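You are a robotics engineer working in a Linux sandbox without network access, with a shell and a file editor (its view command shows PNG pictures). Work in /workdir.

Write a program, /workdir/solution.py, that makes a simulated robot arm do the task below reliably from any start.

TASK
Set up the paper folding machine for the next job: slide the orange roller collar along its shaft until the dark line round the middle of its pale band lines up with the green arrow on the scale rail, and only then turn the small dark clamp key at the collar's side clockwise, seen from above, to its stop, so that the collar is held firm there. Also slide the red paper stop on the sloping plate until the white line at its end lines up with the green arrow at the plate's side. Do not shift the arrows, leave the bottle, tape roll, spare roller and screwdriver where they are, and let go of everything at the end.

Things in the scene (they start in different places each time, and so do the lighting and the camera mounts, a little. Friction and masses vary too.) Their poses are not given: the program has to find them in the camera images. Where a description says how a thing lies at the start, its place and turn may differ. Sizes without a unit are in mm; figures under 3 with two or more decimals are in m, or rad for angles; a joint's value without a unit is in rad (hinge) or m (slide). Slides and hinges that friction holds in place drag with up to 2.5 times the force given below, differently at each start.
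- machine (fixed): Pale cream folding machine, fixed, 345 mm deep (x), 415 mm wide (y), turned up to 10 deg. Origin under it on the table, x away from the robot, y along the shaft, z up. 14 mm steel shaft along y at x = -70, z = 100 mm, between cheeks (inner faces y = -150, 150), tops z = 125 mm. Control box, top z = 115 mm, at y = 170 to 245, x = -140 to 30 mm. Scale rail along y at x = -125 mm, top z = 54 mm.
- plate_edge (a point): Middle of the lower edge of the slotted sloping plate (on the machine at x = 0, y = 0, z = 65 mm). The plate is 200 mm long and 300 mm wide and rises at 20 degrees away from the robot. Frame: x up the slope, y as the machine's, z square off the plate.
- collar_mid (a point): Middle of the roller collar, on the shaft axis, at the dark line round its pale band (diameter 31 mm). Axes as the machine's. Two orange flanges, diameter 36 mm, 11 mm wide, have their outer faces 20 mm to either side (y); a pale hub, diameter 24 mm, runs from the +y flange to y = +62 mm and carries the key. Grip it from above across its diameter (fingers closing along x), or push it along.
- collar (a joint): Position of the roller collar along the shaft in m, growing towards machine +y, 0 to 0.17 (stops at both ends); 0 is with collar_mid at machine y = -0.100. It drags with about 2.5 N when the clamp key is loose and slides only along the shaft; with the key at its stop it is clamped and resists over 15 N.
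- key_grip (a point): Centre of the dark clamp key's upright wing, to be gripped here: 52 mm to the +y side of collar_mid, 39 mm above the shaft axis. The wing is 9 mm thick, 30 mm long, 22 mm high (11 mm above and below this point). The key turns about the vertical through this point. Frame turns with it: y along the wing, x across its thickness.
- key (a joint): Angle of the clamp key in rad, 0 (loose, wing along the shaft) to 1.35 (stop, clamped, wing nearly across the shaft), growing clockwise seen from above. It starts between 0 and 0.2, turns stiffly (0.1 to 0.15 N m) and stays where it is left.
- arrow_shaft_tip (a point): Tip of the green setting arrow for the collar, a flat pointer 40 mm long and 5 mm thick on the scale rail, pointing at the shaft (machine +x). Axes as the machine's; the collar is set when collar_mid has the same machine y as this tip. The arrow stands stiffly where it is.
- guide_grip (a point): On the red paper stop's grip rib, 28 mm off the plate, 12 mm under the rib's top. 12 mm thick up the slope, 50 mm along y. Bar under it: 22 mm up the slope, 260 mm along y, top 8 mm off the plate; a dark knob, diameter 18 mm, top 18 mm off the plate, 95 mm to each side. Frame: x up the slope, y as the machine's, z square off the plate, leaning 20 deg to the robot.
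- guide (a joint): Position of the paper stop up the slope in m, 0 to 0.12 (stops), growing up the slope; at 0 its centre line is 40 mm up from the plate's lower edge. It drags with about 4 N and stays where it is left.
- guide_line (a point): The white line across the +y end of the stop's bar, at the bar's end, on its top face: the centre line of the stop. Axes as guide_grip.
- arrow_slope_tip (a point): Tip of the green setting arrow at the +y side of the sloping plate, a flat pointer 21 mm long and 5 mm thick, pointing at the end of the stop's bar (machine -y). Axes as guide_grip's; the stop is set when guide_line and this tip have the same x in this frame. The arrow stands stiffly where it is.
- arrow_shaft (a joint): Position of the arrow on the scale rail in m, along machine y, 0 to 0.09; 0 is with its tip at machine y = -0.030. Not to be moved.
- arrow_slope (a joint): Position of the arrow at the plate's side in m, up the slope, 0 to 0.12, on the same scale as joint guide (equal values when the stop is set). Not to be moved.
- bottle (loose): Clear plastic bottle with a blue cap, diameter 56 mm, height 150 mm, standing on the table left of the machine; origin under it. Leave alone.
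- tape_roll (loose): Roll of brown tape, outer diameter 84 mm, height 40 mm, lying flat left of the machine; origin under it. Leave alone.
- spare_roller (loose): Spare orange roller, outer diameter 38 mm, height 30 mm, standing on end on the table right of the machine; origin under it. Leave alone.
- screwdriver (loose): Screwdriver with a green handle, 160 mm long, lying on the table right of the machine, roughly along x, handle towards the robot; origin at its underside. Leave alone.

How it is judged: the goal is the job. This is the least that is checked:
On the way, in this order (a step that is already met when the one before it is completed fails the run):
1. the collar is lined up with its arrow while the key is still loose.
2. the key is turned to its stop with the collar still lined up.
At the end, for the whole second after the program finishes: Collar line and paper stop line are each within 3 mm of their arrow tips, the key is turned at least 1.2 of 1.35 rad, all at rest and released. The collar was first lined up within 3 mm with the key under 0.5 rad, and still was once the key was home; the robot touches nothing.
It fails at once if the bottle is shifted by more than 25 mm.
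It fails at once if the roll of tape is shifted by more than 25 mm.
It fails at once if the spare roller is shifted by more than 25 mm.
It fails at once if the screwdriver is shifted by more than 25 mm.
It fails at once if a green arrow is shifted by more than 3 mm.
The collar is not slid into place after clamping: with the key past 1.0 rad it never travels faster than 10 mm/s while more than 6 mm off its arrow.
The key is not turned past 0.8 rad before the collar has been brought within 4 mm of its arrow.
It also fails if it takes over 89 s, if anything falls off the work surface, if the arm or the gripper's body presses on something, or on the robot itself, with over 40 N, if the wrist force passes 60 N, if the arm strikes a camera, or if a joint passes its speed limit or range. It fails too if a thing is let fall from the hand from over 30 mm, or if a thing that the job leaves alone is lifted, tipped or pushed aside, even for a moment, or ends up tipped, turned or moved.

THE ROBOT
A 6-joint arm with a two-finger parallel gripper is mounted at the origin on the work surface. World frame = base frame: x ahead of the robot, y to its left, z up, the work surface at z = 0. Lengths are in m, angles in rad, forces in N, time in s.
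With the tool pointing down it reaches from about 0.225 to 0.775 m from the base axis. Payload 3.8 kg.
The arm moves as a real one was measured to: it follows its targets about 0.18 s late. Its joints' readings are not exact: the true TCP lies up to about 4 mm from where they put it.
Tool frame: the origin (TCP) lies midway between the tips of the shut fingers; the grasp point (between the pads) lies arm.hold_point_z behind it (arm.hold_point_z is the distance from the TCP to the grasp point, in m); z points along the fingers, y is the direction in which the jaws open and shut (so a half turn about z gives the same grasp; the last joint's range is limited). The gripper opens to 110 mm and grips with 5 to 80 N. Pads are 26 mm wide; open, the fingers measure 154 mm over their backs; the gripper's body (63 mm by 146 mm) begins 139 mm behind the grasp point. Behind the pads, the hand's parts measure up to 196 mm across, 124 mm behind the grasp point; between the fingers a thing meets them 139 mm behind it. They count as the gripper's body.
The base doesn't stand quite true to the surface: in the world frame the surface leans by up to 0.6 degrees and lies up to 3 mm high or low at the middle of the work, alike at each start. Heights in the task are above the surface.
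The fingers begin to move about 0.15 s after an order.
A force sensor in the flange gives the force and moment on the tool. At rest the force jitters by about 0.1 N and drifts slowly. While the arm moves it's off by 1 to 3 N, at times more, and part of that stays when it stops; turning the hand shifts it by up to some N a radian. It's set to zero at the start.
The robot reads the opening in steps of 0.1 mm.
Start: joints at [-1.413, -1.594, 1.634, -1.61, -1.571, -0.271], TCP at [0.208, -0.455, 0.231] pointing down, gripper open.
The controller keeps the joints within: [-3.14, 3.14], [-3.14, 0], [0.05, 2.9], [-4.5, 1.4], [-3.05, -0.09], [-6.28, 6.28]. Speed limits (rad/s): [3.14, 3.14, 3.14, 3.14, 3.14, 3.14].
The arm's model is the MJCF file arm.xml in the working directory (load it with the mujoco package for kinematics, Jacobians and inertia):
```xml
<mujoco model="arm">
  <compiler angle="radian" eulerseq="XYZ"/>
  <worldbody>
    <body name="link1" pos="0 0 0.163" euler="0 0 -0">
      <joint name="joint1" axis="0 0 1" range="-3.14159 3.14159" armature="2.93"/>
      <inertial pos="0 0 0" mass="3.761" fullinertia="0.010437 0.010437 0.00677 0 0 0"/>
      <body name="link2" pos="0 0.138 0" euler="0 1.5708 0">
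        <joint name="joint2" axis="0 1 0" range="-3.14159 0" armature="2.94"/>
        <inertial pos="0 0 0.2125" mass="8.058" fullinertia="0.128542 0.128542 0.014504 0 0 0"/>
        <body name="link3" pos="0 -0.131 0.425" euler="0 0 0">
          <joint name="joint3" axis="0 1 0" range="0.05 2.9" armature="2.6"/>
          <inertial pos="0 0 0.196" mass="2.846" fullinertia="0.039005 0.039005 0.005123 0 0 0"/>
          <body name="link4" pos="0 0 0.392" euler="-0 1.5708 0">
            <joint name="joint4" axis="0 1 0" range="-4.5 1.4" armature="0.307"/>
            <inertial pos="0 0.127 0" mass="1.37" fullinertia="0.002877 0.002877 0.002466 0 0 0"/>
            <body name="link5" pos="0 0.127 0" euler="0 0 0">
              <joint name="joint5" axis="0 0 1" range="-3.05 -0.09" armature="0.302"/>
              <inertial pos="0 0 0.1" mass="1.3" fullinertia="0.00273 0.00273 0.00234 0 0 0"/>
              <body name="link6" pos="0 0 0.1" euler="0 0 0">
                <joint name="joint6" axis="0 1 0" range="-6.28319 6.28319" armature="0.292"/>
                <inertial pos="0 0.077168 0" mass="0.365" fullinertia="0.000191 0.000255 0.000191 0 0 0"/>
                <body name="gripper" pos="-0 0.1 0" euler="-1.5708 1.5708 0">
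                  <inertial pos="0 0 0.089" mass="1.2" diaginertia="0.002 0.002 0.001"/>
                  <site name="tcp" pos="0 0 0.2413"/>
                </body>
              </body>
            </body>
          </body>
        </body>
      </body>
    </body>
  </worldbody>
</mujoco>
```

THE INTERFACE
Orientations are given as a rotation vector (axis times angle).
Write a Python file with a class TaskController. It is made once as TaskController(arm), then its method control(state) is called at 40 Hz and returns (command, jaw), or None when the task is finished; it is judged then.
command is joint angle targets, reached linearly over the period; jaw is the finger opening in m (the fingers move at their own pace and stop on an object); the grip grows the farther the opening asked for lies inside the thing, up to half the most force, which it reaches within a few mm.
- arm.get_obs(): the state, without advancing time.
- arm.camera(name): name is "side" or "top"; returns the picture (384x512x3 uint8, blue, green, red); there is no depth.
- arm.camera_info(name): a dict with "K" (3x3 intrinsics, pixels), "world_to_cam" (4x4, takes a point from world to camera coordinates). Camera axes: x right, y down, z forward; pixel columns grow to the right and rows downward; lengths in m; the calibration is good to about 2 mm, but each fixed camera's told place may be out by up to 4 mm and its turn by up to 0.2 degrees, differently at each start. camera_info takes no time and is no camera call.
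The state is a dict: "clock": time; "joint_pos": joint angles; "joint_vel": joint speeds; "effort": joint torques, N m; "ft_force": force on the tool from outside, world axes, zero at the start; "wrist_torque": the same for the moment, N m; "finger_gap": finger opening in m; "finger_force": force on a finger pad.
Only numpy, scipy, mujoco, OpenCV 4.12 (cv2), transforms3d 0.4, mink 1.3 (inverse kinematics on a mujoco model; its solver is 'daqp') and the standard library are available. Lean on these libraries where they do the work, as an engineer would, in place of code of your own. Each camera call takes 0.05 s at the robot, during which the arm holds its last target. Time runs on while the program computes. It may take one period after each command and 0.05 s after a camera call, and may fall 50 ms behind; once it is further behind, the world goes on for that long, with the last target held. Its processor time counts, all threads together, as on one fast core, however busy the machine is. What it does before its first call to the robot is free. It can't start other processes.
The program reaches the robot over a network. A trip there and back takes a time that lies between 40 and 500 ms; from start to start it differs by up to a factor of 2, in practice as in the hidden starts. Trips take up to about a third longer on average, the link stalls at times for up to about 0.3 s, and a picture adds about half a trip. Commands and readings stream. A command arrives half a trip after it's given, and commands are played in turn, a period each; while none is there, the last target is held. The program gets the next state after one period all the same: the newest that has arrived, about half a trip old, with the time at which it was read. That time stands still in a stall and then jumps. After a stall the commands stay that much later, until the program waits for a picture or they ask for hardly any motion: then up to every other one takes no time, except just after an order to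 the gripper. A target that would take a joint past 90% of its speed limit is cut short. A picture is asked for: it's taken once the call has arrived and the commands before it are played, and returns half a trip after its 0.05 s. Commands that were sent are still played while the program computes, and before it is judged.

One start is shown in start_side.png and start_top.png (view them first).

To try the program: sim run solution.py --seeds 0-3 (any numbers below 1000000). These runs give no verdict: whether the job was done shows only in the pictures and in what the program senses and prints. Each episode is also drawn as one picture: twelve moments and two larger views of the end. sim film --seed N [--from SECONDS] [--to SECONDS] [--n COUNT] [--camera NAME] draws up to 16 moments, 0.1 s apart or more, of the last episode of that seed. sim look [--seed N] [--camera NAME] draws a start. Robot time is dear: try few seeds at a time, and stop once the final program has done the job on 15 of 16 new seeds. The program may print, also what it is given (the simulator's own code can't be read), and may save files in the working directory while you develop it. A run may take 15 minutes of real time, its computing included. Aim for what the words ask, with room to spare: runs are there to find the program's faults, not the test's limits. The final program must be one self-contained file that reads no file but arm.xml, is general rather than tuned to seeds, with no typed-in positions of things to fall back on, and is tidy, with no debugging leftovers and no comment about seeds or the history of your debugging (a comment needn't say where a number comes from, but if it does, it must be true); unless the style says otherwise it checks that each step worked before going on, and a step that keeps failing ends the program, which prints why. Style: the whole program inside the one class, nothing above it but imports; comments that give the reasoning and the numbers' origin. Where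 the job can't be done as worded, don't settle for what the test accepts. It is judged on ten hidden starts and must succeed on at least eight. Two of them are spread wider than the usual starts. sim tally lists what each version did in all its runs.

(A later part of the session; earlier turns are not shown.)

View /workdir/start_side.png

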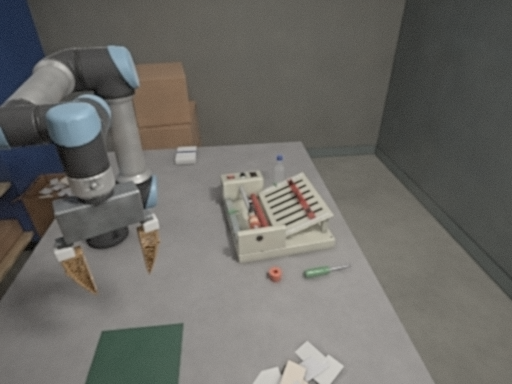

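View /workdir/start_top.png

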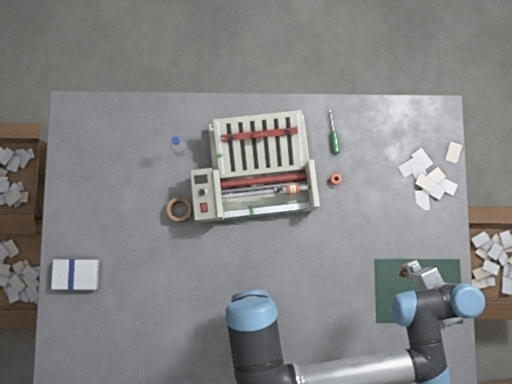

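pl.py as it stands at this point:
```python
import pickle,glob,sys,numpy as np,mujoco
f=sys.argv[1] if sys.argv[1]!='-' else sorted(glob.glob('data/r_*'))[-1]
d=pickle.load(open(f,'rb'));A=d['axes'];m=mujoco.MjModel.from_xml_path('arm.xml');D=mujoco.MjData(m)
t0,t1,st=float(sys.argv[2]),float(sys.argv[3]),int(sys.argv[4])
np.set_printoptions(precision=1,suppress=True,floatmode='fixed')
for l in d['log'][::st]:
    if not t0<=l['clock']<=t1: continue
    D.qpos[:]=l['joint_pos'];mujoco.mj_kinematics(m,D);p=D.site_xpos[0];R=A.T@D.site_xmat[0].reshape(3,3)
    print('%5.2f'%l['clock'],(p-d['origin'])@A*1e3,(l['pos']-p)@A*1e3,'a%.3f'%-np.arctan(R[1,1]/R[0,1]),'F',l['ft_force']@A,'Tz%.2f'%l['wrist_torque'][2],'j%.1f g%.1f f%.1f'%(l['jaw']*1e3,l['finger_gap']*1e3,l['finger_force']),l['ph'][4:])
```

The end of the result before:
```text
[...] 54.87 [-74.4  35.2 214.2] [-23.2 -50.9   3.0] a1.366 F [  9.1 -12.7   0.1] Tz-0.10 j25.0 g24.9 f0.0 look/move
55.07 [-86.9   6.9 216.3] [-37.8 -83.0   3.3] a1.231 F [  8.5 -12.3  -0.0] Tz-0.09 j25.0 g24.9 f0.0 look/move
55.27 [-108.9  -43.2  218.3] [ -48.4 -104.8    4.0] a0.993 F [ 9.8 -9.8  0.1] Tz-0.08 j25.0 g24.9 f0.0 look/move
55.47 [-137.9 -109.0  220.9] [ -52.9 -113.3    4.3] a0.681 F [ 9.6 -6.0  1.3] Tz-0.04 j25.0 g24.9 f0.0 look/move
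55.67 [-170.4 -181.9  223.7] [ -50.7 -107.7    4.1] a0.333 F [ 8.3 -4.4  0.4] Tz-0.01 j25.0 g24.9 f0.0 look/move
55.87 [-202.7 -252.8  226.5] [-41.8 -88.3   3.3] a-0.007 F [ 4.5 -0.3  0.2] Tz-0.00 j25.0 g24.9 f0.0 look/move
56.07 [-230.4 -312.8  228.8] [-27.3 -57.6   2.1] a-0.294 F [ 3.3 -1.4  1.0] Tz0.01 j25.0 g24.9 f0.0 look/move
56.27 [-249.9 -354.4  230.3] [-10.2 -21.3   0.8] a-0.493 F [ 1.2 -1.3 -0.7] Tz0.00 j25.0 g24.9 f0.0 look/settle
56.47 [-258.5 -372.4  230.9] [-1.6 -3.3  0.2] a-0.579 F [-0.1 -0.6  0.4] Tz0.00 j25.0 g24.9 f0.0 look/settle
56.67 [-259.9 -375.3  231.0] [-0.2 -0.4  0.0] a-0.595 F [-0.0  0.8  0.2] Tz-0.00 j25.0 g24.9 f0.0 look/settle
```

View /workdir/pics/film_9_0.png

```bash
cd /workdir; python pl.py - 8.6 9.3 1;echo; python pl.py - 21.2 22.9 2; echo; python pl.py - 31.1 31.7 1; echo; python pl.py - 45.5 46 1
```

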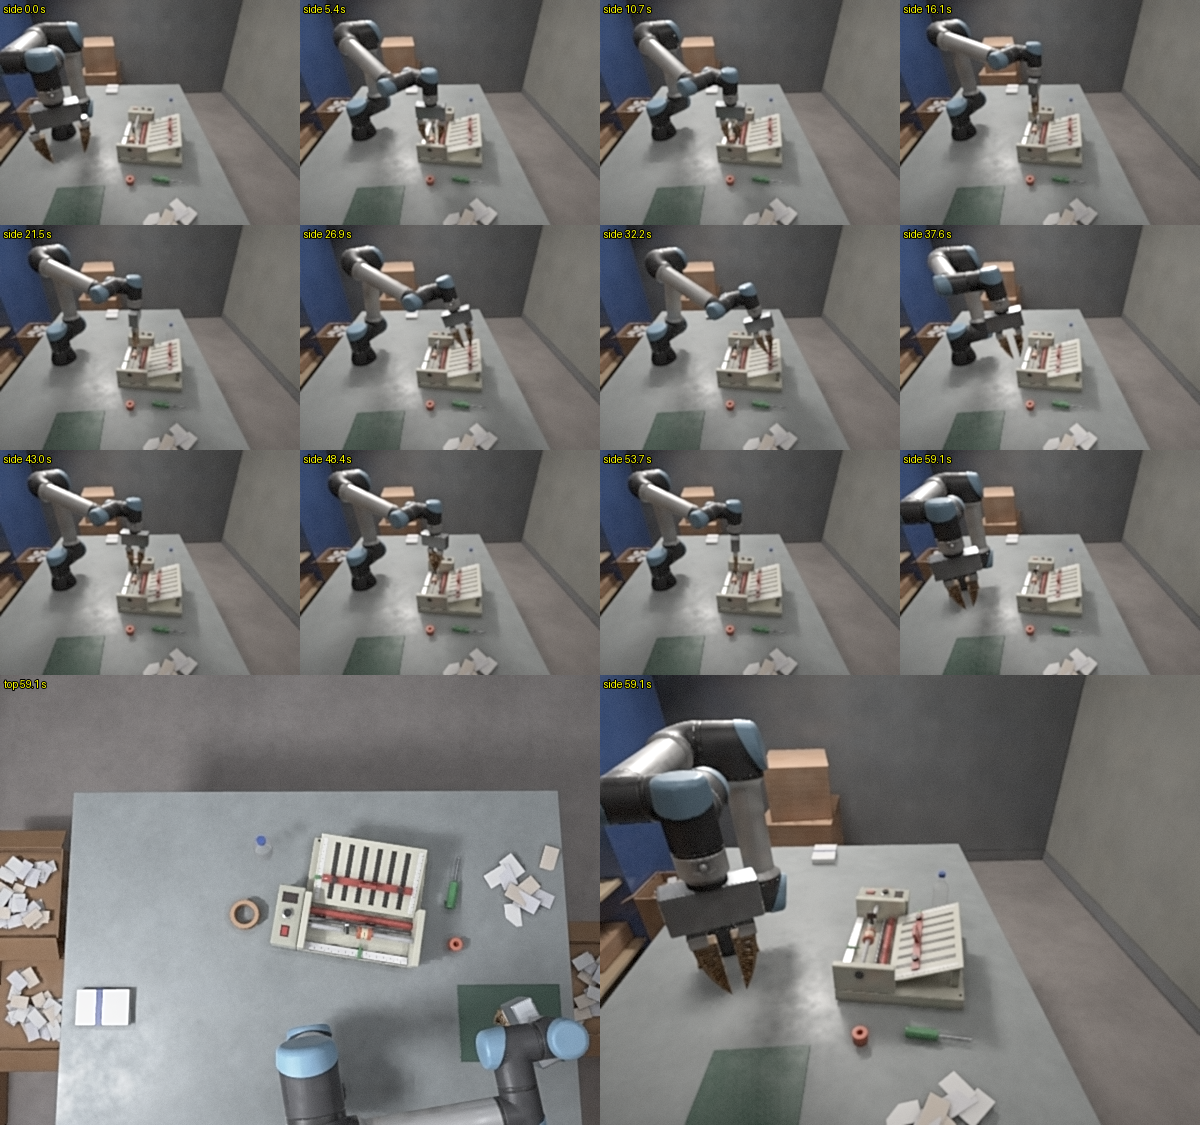

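```text
 8.62 [-70.0 -93.8  88.0] [-0.0  0.0 -0.0] a-0.000 F [ 5.3 -2.1  0.4] Tz0.00 j35.8 g38.4 f0.0 slide_collar/centre/centre
 8.64 [-70.0 -93.8  88.0] [-0.0  0.0  0.0] a0.000 F [ 5.2 -1.8  0.2] Tz-0.02 j35.6 g38.1 f0.0 slide_collar/centre/centre
 8.67 [-70.0 -93.8  88.0] [-0.0  0.0  0.0] a-0.000 F [ 5.4 -2.0  0.2] Tz-0.01 j35.4 g37.9 f0.0 slide_collar/centre/centre
 8.69 [-70.0 -93.8  88.0] [-0.0  0.0  0.0] a0.000 F [ 5.3 -1.6  0.3] Tz0.01 j35.2 g37.8 f0.0 slide_collar/centre/centre
 8.72 [-70.0 -93.8  88.0] [-0.0  0.0 -0.0] a-0.000 F [ 5.5 -1.8  0.3] Tz0.01 j35.0 g37.5 f0.0 slide_collar/centre/centre
 8.74 [-70.0 -93.8  88.0] [-0.0  0.0 -0.0] a-0.000 F [ 5.3 -2.0  0.4] Tz0.01 j34.8 g37.4 f0.0 slide_collar/centre/centre
 8.77 [-70.0 -93.8  88.0] [-0.0  0.0  0.0] a-0.000 F [ 5.5 -1.8  0.1] Tz0.01 j34.6 g37.1 f0.0 slide_collar/centre/centre
 8.79 [-70.0 -93.8  88.0] [ 0.0 -0.0  0.0] a-0.000 F [ 5.5 -1.7  0.2] Tz-0.01 j34.4 g37.0 f0.0 slide_collar/centre/centre
 8.82 [-70.0 -93.8  88.0] [ 0.0  0.0 -0.0] a-0.000 F [ 4.9 -1.6 -0.1] Tz-0.00 j34.2 g36.7 f0.1 slide_collar/centre/centre
 8.84 [-70.0 -93.8  88.0] [ 0.0 -0.0  0.0] a-0.000 F [ 5.2 -1.8  0.4] Tz0.00 j34.0 g36.6 f0.2 slide_collar/centre/centre
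 8.87 [-70.0 -93.8  88.0] [0.0 0.0 0.0] a0.000 F [ 4.8 -1.7  0.1] Tz-0.00 j33.8 g36.3 f0.3 slide_collar/centre/centre
 8.89 [-70.1 -93.8  88.0] [ 0.1 -0.0  0.0] a0.000 F [ 4.6 -1.8  0.5] Tz0.01 j33.6 g36.2 f0.4 slide_collar/centre/centre
 8.92 [-70.1 -93.8  88.0] [ 0.1 -0.0  0.0] a0.000 F [ 4.4 -1.9  0.3] Tz0.01 j36.9 g35.9 f0.5 slide_collar/centre/centre/move
 8.94 [-70.1 -93.8  88.0] [ 0.1 -0.0  0.0] a0.000 F [ 4.6 -1.9  0.2] Tz-0.00 j36.9 g35.8 f0.6 slide_collar/centre/centre/move
 8.97 [-70.1 -93.8  87.9] [0.1 0.0 0.1] a0.000 F [ 3.9 -2.0  0.6] Tz0.00 j36.9 g35.6 f0.7 slide_collar/centre/centre/move
 8.99 [-70.2 -93.8  87.9] [ 0.2 -0.0  0.1] a0.000 F [ 3.8 -1.8  0.7] Tz0.01 j36.9 g35.3 f0.8 slide_collar/centre/centre/move
 9.02 [-70.2 -93.8  87.9] [0.2 0.0 0.1] a0.000 F [ 3.7 -1.7  0.7] Tz0.00 j36.9 g35.2 f1.0 slide_collar/centre/centre/move
 9.04 [-70.2 -93.8  87.9] [0.2 0.0 0.1] a0.000 F [ 3.5 -1.8  0.7] Tz0.01 j36.9 g34.9 f1.2 slide_collar/centre/centre/move
 9.07 [-70.2 -93.8  87.9] [ 0.2 -0.0  0.1] a0.000 F [ 3.4 -2.0  0.3] Tz-0.00 j36.9 g34.8 f1.5 slide_collar/centre/centre/move
 9.09 [-70.2 -93.8  87.9] [0.2 0.0 0.1] a0.000 F [ 3.0 -1.7  0.8] Tz-0.01 j36.9 g34.5 f1.8 slide_collar/centre/centre/move
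 9.12 [-70.2 -93.8  87.9] [0.2 0.0 0.1] a0.000 F [ 3.0 -2.1  0.6] Tz0.00 j36.9 g34.4 f2.4 slide_collar/centre/centre/move
 9.14 [-70.3 -93.8  87.9] [0.3 0.0 0.1] a0.000 F [ 2.5 -1.5  1.2] Tz-0.01 j36.9 g34.2 f3.0 slide_collar/centre/centre/move
 9.17 [-70.3 -93.8  87.9] [ 0.3 -0.0  0.1] a0.000 F [ 2.1 -1.8  1.3] Tz-0.00 j36.9 g34.0 f3.8 slide_collar/centre/centre/settle
 9.19 [-70.3 -93.8  87.9] [ 0.3 -0.0  0.1] a0.000 F [ 4.3 -2.2  0.9] Tz0.02 j36.9 g34.8 f1.3 slide_collar/centre/centre/settle
 9.22 [-70.2 -93.8  87.9] [ 0.2 -0.0  0.1] a0.000 F [ 4.5 -2.3  0.6] Tz0.02 j36.6 g35.6 f0.5 slide_collar/grip
 9.24 [-70.1 -93.8  87.9] [ 0.1 -0.0  0.1] a0.000 F [ 4.8 -1.9  0.4] Tz0.01 j36.4 g36.2 f0.3 slide_collar/grip
 9.27 [-70.1 -93.8  88.0] [0.1 0.0 0.0] a0.000 F [ 5.5 -1.7  0.6] Tz-0.00 j36.1 g36.4 f0.2 slide_collar/grip
 9.29 [-70.1 -93.8  88.0] [ 0.1 -0.0  0.0] a0.000 F [ 5.5 -1.8  0.1] Tz-0.01 j35.9 g36.7 f0.1 slide_collar/grip

21.24 [-70.0  42.4 135.0] [-0.0 -0.0  0.0] a-1.571 F [  8.0 -15.7   0.4] Tz-0.11 j33.4 g35.9 f0.0 locate_key/centre/centre
21.29 [-70.0  42.4 135.0] [-0.0 -0.0 -0.0] a-1.571 F [  8.5 -15.5   0.2] Tz-0.11 j33.0 g35.5 f0.0 locate_key/centre/centre
21.34 [-70.0  42.4 135.0] [-0.0  0.0  0.0] a-1.571 F [  8.3 -15.8   0.4] Tz-0.12 j32.6 g35.2 f0.0 locate_key/centre/centre
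21.39 [-70.0  42.3 135.0] [ 0.0  0.0 -0.0] a-1.571 F [  8.1 -16.0   0.7] Tz-0.12 j32.2 g34.8 f0.1 locate_key/centre/centre
21.44 [-70.0  42.3 135.0] [-0.0  0.0 -0.0] a-1.571 F [  8.1 -16.0   0.7] Tz-0.11 j31.8 g34.4 f0.3 locate_key/centre/centre
21.49 [-70.0  42.3 135.0] [-0.0  0.1 -0.0] a-1.571 F [  8.0 -16.4   0.4] Tz-0.11 j31.4 g34.0 f0.5 locate_key/centre/centre
21.54 [-70.0  42.2 135.0] [-0.0 -0.0 -0.0] a-1.571 F [  8.1 -17.0   0.4] Tz-0.10 j34.7 g33.6 f0.7 locate_key/centre/centre/move
21.59 [-70.0  42.2 135.0] [-0.0 -0.4 -0.0] a-1.571 F [  8.3 -17.6   0.0] Tz-0.09 j34.7 g33.2 f0.9 locate_key/centre/centre/move
21.64 [-70.0  42.1 135.0] [-0.0 -1.0 -0.0] a-1.571 F [  8.1 -17.6  -0.0] Tz-0.11 j34.7 g32.7 f1.1 locate_key/centre/centre/move
21.69 [-70.0  42.0 135.0] [-0.0 -1.3 -0.0] a-1.571 F [  8.0 -18.3   0.4] Tz-0.11 j34.7 g32.3 f1.5 locate_key/centre/centre/move
21.74 [-70.0  41.9 135.0] [-0.0 -1.4 -0.0] a-1.571 F [  8.0 -19.2  -0.1] Tz-0.11 j34.7 g31.9 f1.8 locate_key/centre/centre/move
21.79 [-70.0  41.7 135.0] [-0.0 -1.2 -0.0] a-1.571 F [  8.3 -16.5   0.1] Tz-0.11 j34.7 g32.6 f0.7 locate_key/centre/centre/settle
21.84 [-70.0  41.7 135.0] [-0.0 -1.2 -0.0] a-1.571 F [  8.4 -15.2   0.4] Tz-0.11 j34.7 g34.0 f0.1 locate_key/centre/centre/settle
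21.89 [-70.0  41.5 135.0] [-0.0 -1.0 -0.0] a-1.571 F [  7.9 -15.5  -0.1] Tz-0.12 j34.7 g34.4 f0.0 locate_key/centre/centre/settle
21.94 [-70.0  41.2 135.0] [ 0.0 -0.7  0.0] a-1.571 F [  8.0 -15.2   0.5] Tz-0.11 j34.7 g34.7 f0.0 locate_key/centre/centre/settle
21.99 [-70.0  40.9 135.0] [-0.0 -0.4 -0.0] a-1.571 F [  8.2 -15.6   0.4] Tz-0.11 j33.5 g34.7 f0.0 locate_key/grip
22.04 [-70.0  40.7 135.0] [-0.0 -0.2 -0.0] a-1.571 F [  7.9 -15.4   0.2] Tz-0.11 j32.0 g34.7 f0.0 locate_key/grip
22.09 [-70.0  40.7 135.0] [-0.0 -0.1 -0.0] a-1.571 F [  8.0 -15.3   0.4] Tz-0.12 j31.5 g34.7 f0.0 locate_key/grip
22.14 [-70.0  40.6 135.0] [ 0.0 -0.1  0.0] a-1.571 F [  8.2 -15.2   0.4] Tz-0.12 j31.0 g34.7 f0.0 locate_key/grip
22.19 [-70.0  40.6 135.0] [-0.0 -0.0 -0.0] a-1.571 F [  8.1 -15.1   0.2] Tz-0.11 j30.5 g34.7 f0.0 locate_key/grip
22.24 [-70.0  40.5 135.0] [-0.0 -0.0 -0.0] a-1.571 F [  7.9 -15.2   0.1] Tz-0.11 j30.0 g34.7 f0.0 locate_key/grip
22.29 [-70.0  40.5 135.0] [ 0.0 -0.0  0.0] a-1.571 F [  8.0 -15.6  -0.1] Tz-0.11 j29.5 g33.6 f0.0 locate_key/grip
22.34 [-70.0  40.5 135.0] [ 0.0 -0.0  0.0] a-1.571 F [  8.3 -15.0   0.1] Tz-0.10 j29.0 g32.5 f0.0 locate_key/grip
22.39 [-70.0  40.5 135.0] [ 0.0 -0.0  0.0] a-1.571 F [  8.0 -15.7   0.1] Tz-0.13 j28.5 g31.8 f0.0 locate_key/grip
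22.44 [-70.0  40.5 135.0] [-0.0  0.0 -0.0] a1.571 F [  8.1 -15.5   0.1] Tz-0.11 j28.0 g31.2 f0.1 locate_key/grip
22.49 [-70.0  40.5 135.0] [-0.0  0.1 -0.0] a-1.571 F [  8.0 -15.9  -0.0] Tz-0.11 j28.0 g30.7 f0.4 locate_key/grip/wait
22.54 [-70.0  40.4 135.0] [-0.0  0.1 -0.0] a-1.571 F [  8.3 -16.9   0.0] Tz-0.10 j28.0 g30.1 f0.6 locate_key/grip/wait
22.59 [-70.0  40.3 135.0] [-0.0  0.2 -0.0] a-1.571 F [  8.1 -16.9   0.4] Tz-0.11 j28.0 g29.6 f1.1 locate_key/grip/wait
22.64 [-70.0  40.3 135.0] [-0.0  0.2 -0.0] a-1.571 F [  7.9 -17.3  -0.0] Tz-0.09 j28.0 g29.2 f2.0 locate_key/grip/wait
22.69 [-70.0  40.2 135.0] [-0.0  0.3 -0.0] a-1.571 F [  7.9 -17.9  -0.1] Tz-0.10 j28.0 g28.6 f3.6 locate_key/grip/wait
22.74 [-70.0  40.2 135.0] [-0.0  0.3 -0.0] a-1.571 F [  8.1 -18.1  -0.0] Tz-0.10 j28.0 g28.4 f6.0 locate_key/grip/wait
22.79 [-70.0  40.2 135.0] [-0.0  0.3 -0.0] a-1.571 F [  8.0 -17.9  -0.4] Tz-0.11 j28.0 g28.2 f7.2 locate_key/grip/wait
22.84 [-70.0  40.2 135.0] [-0.0  0.3 -0.0] a-1.571 F [  8.2 -17.9  -0.3] Tz-0.10 j28.0 g28.2 f7.5 locate_key/grip/wait
22.89 [-70.0  40.2 135.0] [-0.0  0.3 -0.0] a-1.571 F [  8.2 -17.7   0.0] Tz-0.10 j28.0 g28.2 f7.6 locate_key/grip/wait

31.12 [127.9  -1.9 130.7] [ 0.0  0.0 -0.0] a0.000 F [ 5.7 -1.7  2.0] Tz-0.01 j12.6 g16.4 f0.0 slide_stop/centre/centre
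31.14 [127.9  -1.8 130.7] [ 0.0 -0.0  0.0] a-0.000 F [ 5.7 -1.3  2.3] Tz-0.00 j12.4 g16.3 f0.0 slide_stop/centre/centre
31.17 [127.9  -1.9 130.7] [ 0.0  0.0 -0.0] a0.000 F [ 5.6 -1.6  2.5] Tz-0.00 j12.2 g16.0 f0.0 slide_stop/centre/centre
31.19 [127.9  -1.9 130.7] [ 0.0  0.0 -0.0] a0.000 F [ 5.8 -1.6  2.1] Tz-0.01 j12.0 g15.9 f0.0 slide_stop/centre/centre
31.22 [127.9  -1.8 130.7] [ 0.0 -0.0  0.0] a0.000 F [ 5.5 -1.6  2.7] Tz-0.01 j11.8 g15.8 f0.1 slide_stop/centre/centre
31.24 [127.9  -1.9 130.7] [0.0 0.0 0.0] a0.000 F [ 4.8 -1.2  2.1] Tz-0.02 j11.6 g15.5 f0.4 slide_stop/centre/centre
31.27 [127.8  -1.9 130.6] [0.0 0.0 0.1] a0.000 F [ 4.3 -1.5  2.3] Tz-0.02 j16.3 g15.3 f0.7 slide_stop/centre/centre/move
31.29 [127.8  -1.9 130.6] [-0.0  0.0  0.0] a0.000 F [ 3.3 -1.3  2.5] Tz-0.04 j16.3 g15.1 f1.0 slide_stop/centre/centre/move
31.32 [127.7  -1.9 130.6] [-0.1  0.0  0.0] a0.000 F [ 2.8 -1.3  3.0] Tz-0.03 j16.3 g14.9 f1.3 slide_stop/centre/centre/move
31.34 [127.7  -1.9 130.5] [-0.3  0.0 -0.0] a0.000 F [ 1.8 -1.6  3.3] Tz-0.01 j16.3 g14.7 f1.6 slide_stop/centre/centre/move
31.37 [127.6  -1.9 130.5] [-0.5  0.0 -0.1] a0.000 F [ 1.3 -1.5  3.3] Tz-0.02 j16.3 g14.5 f1.9 slide_stop/centre/centre/move
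31.39 [127.6  -1.9 130.4] [-0.7  0.0 -0.1] a0.000 F [ 0.5 -1.5  3.5] Tz-0.02 j16.3 g14.4 f2.2 slide_stop/centre/centre/move
31.42 [127.5  -1.9 130.4] [-0.9  0.0 -0.2] a0.000 F [ 0.4 -1.5  3.6] Tz0.01 j16.3 g14.1 f2.4 slide_stop/centre/centre/move
31.44 [127.5  -1.9 130.4] [-1.0  0.0 -0.2] a0.000 F [-0.5 -1.5  3.9] Tz-0.01 j16.3 g14.0 f2.7 slide_stop/centre/centre/move
31.47 [127.4  -1.9 130.3] [-1.0  0.0 -0.2] a0.000 F [-1.7 -1.2  4.0] Tz-0.01 j16.3 g13.7 f3.0 slide_stop/centre/centre/move
31.49 [127.3  -1.9 130.3] [-1.0  0.0 -0.2] a0.000 F [-2.1 -1.5  4.2] Tz-0.01 j16.3 g13.6 f3.3 slide_stop/centre/centre/move
31.52 [127.3  -1.9 130.3] [-1.0  0.0 -0.1] a0.000 F [-2.1 -1.6  4.1] Tz-0.01 j16.3 g13.4 f3.4 slide_stop/centre/centre/settle
31.54 [127.3  -1.9 130.3] [-1.0  0.0 -0.1] a0.000 F [-2.2 -1.4  4.4] Tz-0.01 j16.3 g13.2 f3.4 slide_stop/centre/centre/settle
31.57 [127.3  -1.9 130.3] [-1.0  0.0 -0.1] a0.000 F [-2.0 -1.6  4.5] Tz-0.00 j16.3 g13.0 f3.4 slide_stop/centre/centre/settle
31.59 [127.3  -1.9 130.3] [-1.0  0.0 -0.1] a0.000 F [-2.0 -1.2  4.1] Tz-0.02 j16.3 g12.7 f3.4 slide_stop/centre/centre/settle
31.62 [127.3  -1.9 130.3] [-1.0  0.0 -0.1] a0.000 F [-2.0 -1.7  4.2] Tz-0.02 j16.3 g12.6 f3.4 slide_stop/centre/centre/settle
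31.64 [127.3  -1.9 130.3] [-0.9  0.0 -0.1] a0.000 F [-2.2 -1.5  3.9] Tz-0.01 j16.3 g12.3 f3.3 slide_stop/centre/centre/settle
31.67 [127.2  -1.9 130.3] [-0.9  0.0 -0.1] a0.000 F [-2.1 -1.5  4.0] Tz-0.02 j16.3 g12.2 f3.3 slide_stop/centre/centre/settle
31.69 [127.2  -1.9 130.2] [-0.9  0.1 -0.1] a0.000 F [-2.0 -1.2  3.9] Tz-0.02 j16.3 g11.9 f3.3 slide_stop/centre/centre/settle

45.52 [-70.0  42.1 135.0] [ 0.0 -0.0 -0.0] a0.100 F [ 6.0 -2.3  0.3] Tz-0.00 j10.4 g12.9 f0.0 turn_key/centre/centre
45.54 [-70.0  42.1 135.0] [ 0.0  0.0 -0.0] a0.100 F [ 6.2 -2.4  0.3] Tz-0.01 j10.2 g12.7 f0.0 turn_key/centre/centre
45.57 [-70.0  42.1 135.0] [-0.0  0.0 -0.0] a0.100 F [ 5.7 -2.4  0.6] Tz-0.01 j10.0 g12.6 f0.0 turn_key/centre/centre
45.59 [-70.0  42.1 135.0] [0.0 0.0 0.0] a0.100 F [ 6.3 -2.1  0.5] Tz-0.01 j9.8 g12.3 f0.0 turn_key/centre/centre
45.62 [-70.0  42.1 135.0] [0.0 0.0 0.0] a0.100 F [ 6.0 -2.3  0.5] Tz-0.01 j9.6 g12.2 f0.0 turn_key/centre/centre
45.64 [-70.0  42.1 135.0] [0.0 0.0 0.0] a0.100 F [ 5.7 -2.0  0.2] Tz-0.00 j9.4 g11.9 f0.1 turn_key/centre/centre
45.67 [-70.0  42.1 135.0] [-0.0  0.0  0.0] a0.100 F [ 5.2 -2.0  0.5] Tz-0.01 j12.8 g11.8 f0.2 turn_key/centre/centre/move
45.69 [-70.1  42.1 135.0] [-0.1  0.0  0.0] a0.100 F [ 5.0 -2.6  0.6] Tz-0.00 j12.8 g11.5 f0.4 turn_key/centre/centre/move
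45.72 [-70.1  42.1 135.0] [-0.2  0.0  0.0] a0.100 F [ 5.3 -1.6  0.6] Tz-0.02 j12.8 g11.4 f0.5 turn_key/centre/centre/move
45.74 [-70.1  42.1 135.0] [-0.4  0.0  0.0] a0.100 F [ 4.6 -2.3  0.7] Tz-0.00 j12.8 g11.1 f0.7 turn_key/centre/centre/move
45.77 [-70.1  42.1 134.9] [-0.5  0.1  0.1] a0.100 F [ 4.1 -1.9  0.8] Tz-0.02 j12.8 g11.0 f0.9 turn_key/centre/centre/move
45.79 [-70.2  42.1 134.9] [-0.7  0.1  0.1] a0.100 F [ 4.0 -2.1  1.1] Tz-0.00 j12.8 g10.8 f1.0 turn_key/centre/centre/move
45.82 [-70.2  42.1 134.9] [-0.9  0.1  0.1] a0.100 F [ 3.4 -1.9  1.2] Tz-0.03 j12.8 g10.5 f1.2 turn_key/centre/centre/move
45.84 [-70.3  42.1 134.9] [-1.0  0.1  0.1] a0.100 F [ 3.1 -2.2  1.5] Tz-0.02 j12.8 g10.4 f1.4 turn_key/centre/centre/move
45.87 [-70.3  42.1 134.9] [-1.0  0.1  0.1] a0.100 F [ 3.2 -1.9  1.3] Tz-0.02 j12.8 g10.1 f1.6 turn_key/centre/centre/move
45.89 [-70.4  42.1 134.9] [-1.0  0.1  0.1] a0.100 F [ 2.6 -2.1  1.5] Tz-0.02 j12.8 g10.0 f1.8 turn_key/centre/centre/move
45.92 [-70.4  42.1 134.9] [-1.0  0.1  0.1] a0.100 F [ 2.5 -1.6  1.5] Tz-0.03 j12.8 g9.7 f1.8 turn_key/centre/centre/settle
45.94 [-70.5  42.1 134.9] [-0.9  0.1  0.1] a0.100 F [ 5.4 -2.1  0.4] Tz-0.03 j12.8 g10.7 f0.5 turn_key/centre/centre/settle
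45.97 [-70.4  42.1 134.9] [-1.0  0.1  0.1] a0.100 F [ 6.5 -2.3  0.4] Tz-0.01 j12.8 g11.5 f0.0 turn_key/centre/centre/settle
45.99 [-70.4  42.1 135.0] [-1.0  0.1  0.0] a0.100 F [ 6.1 -2.2  0.4] Tz-0.01 j12.8 g12.1 f0.0 turn_key/centre/centre/settle
```

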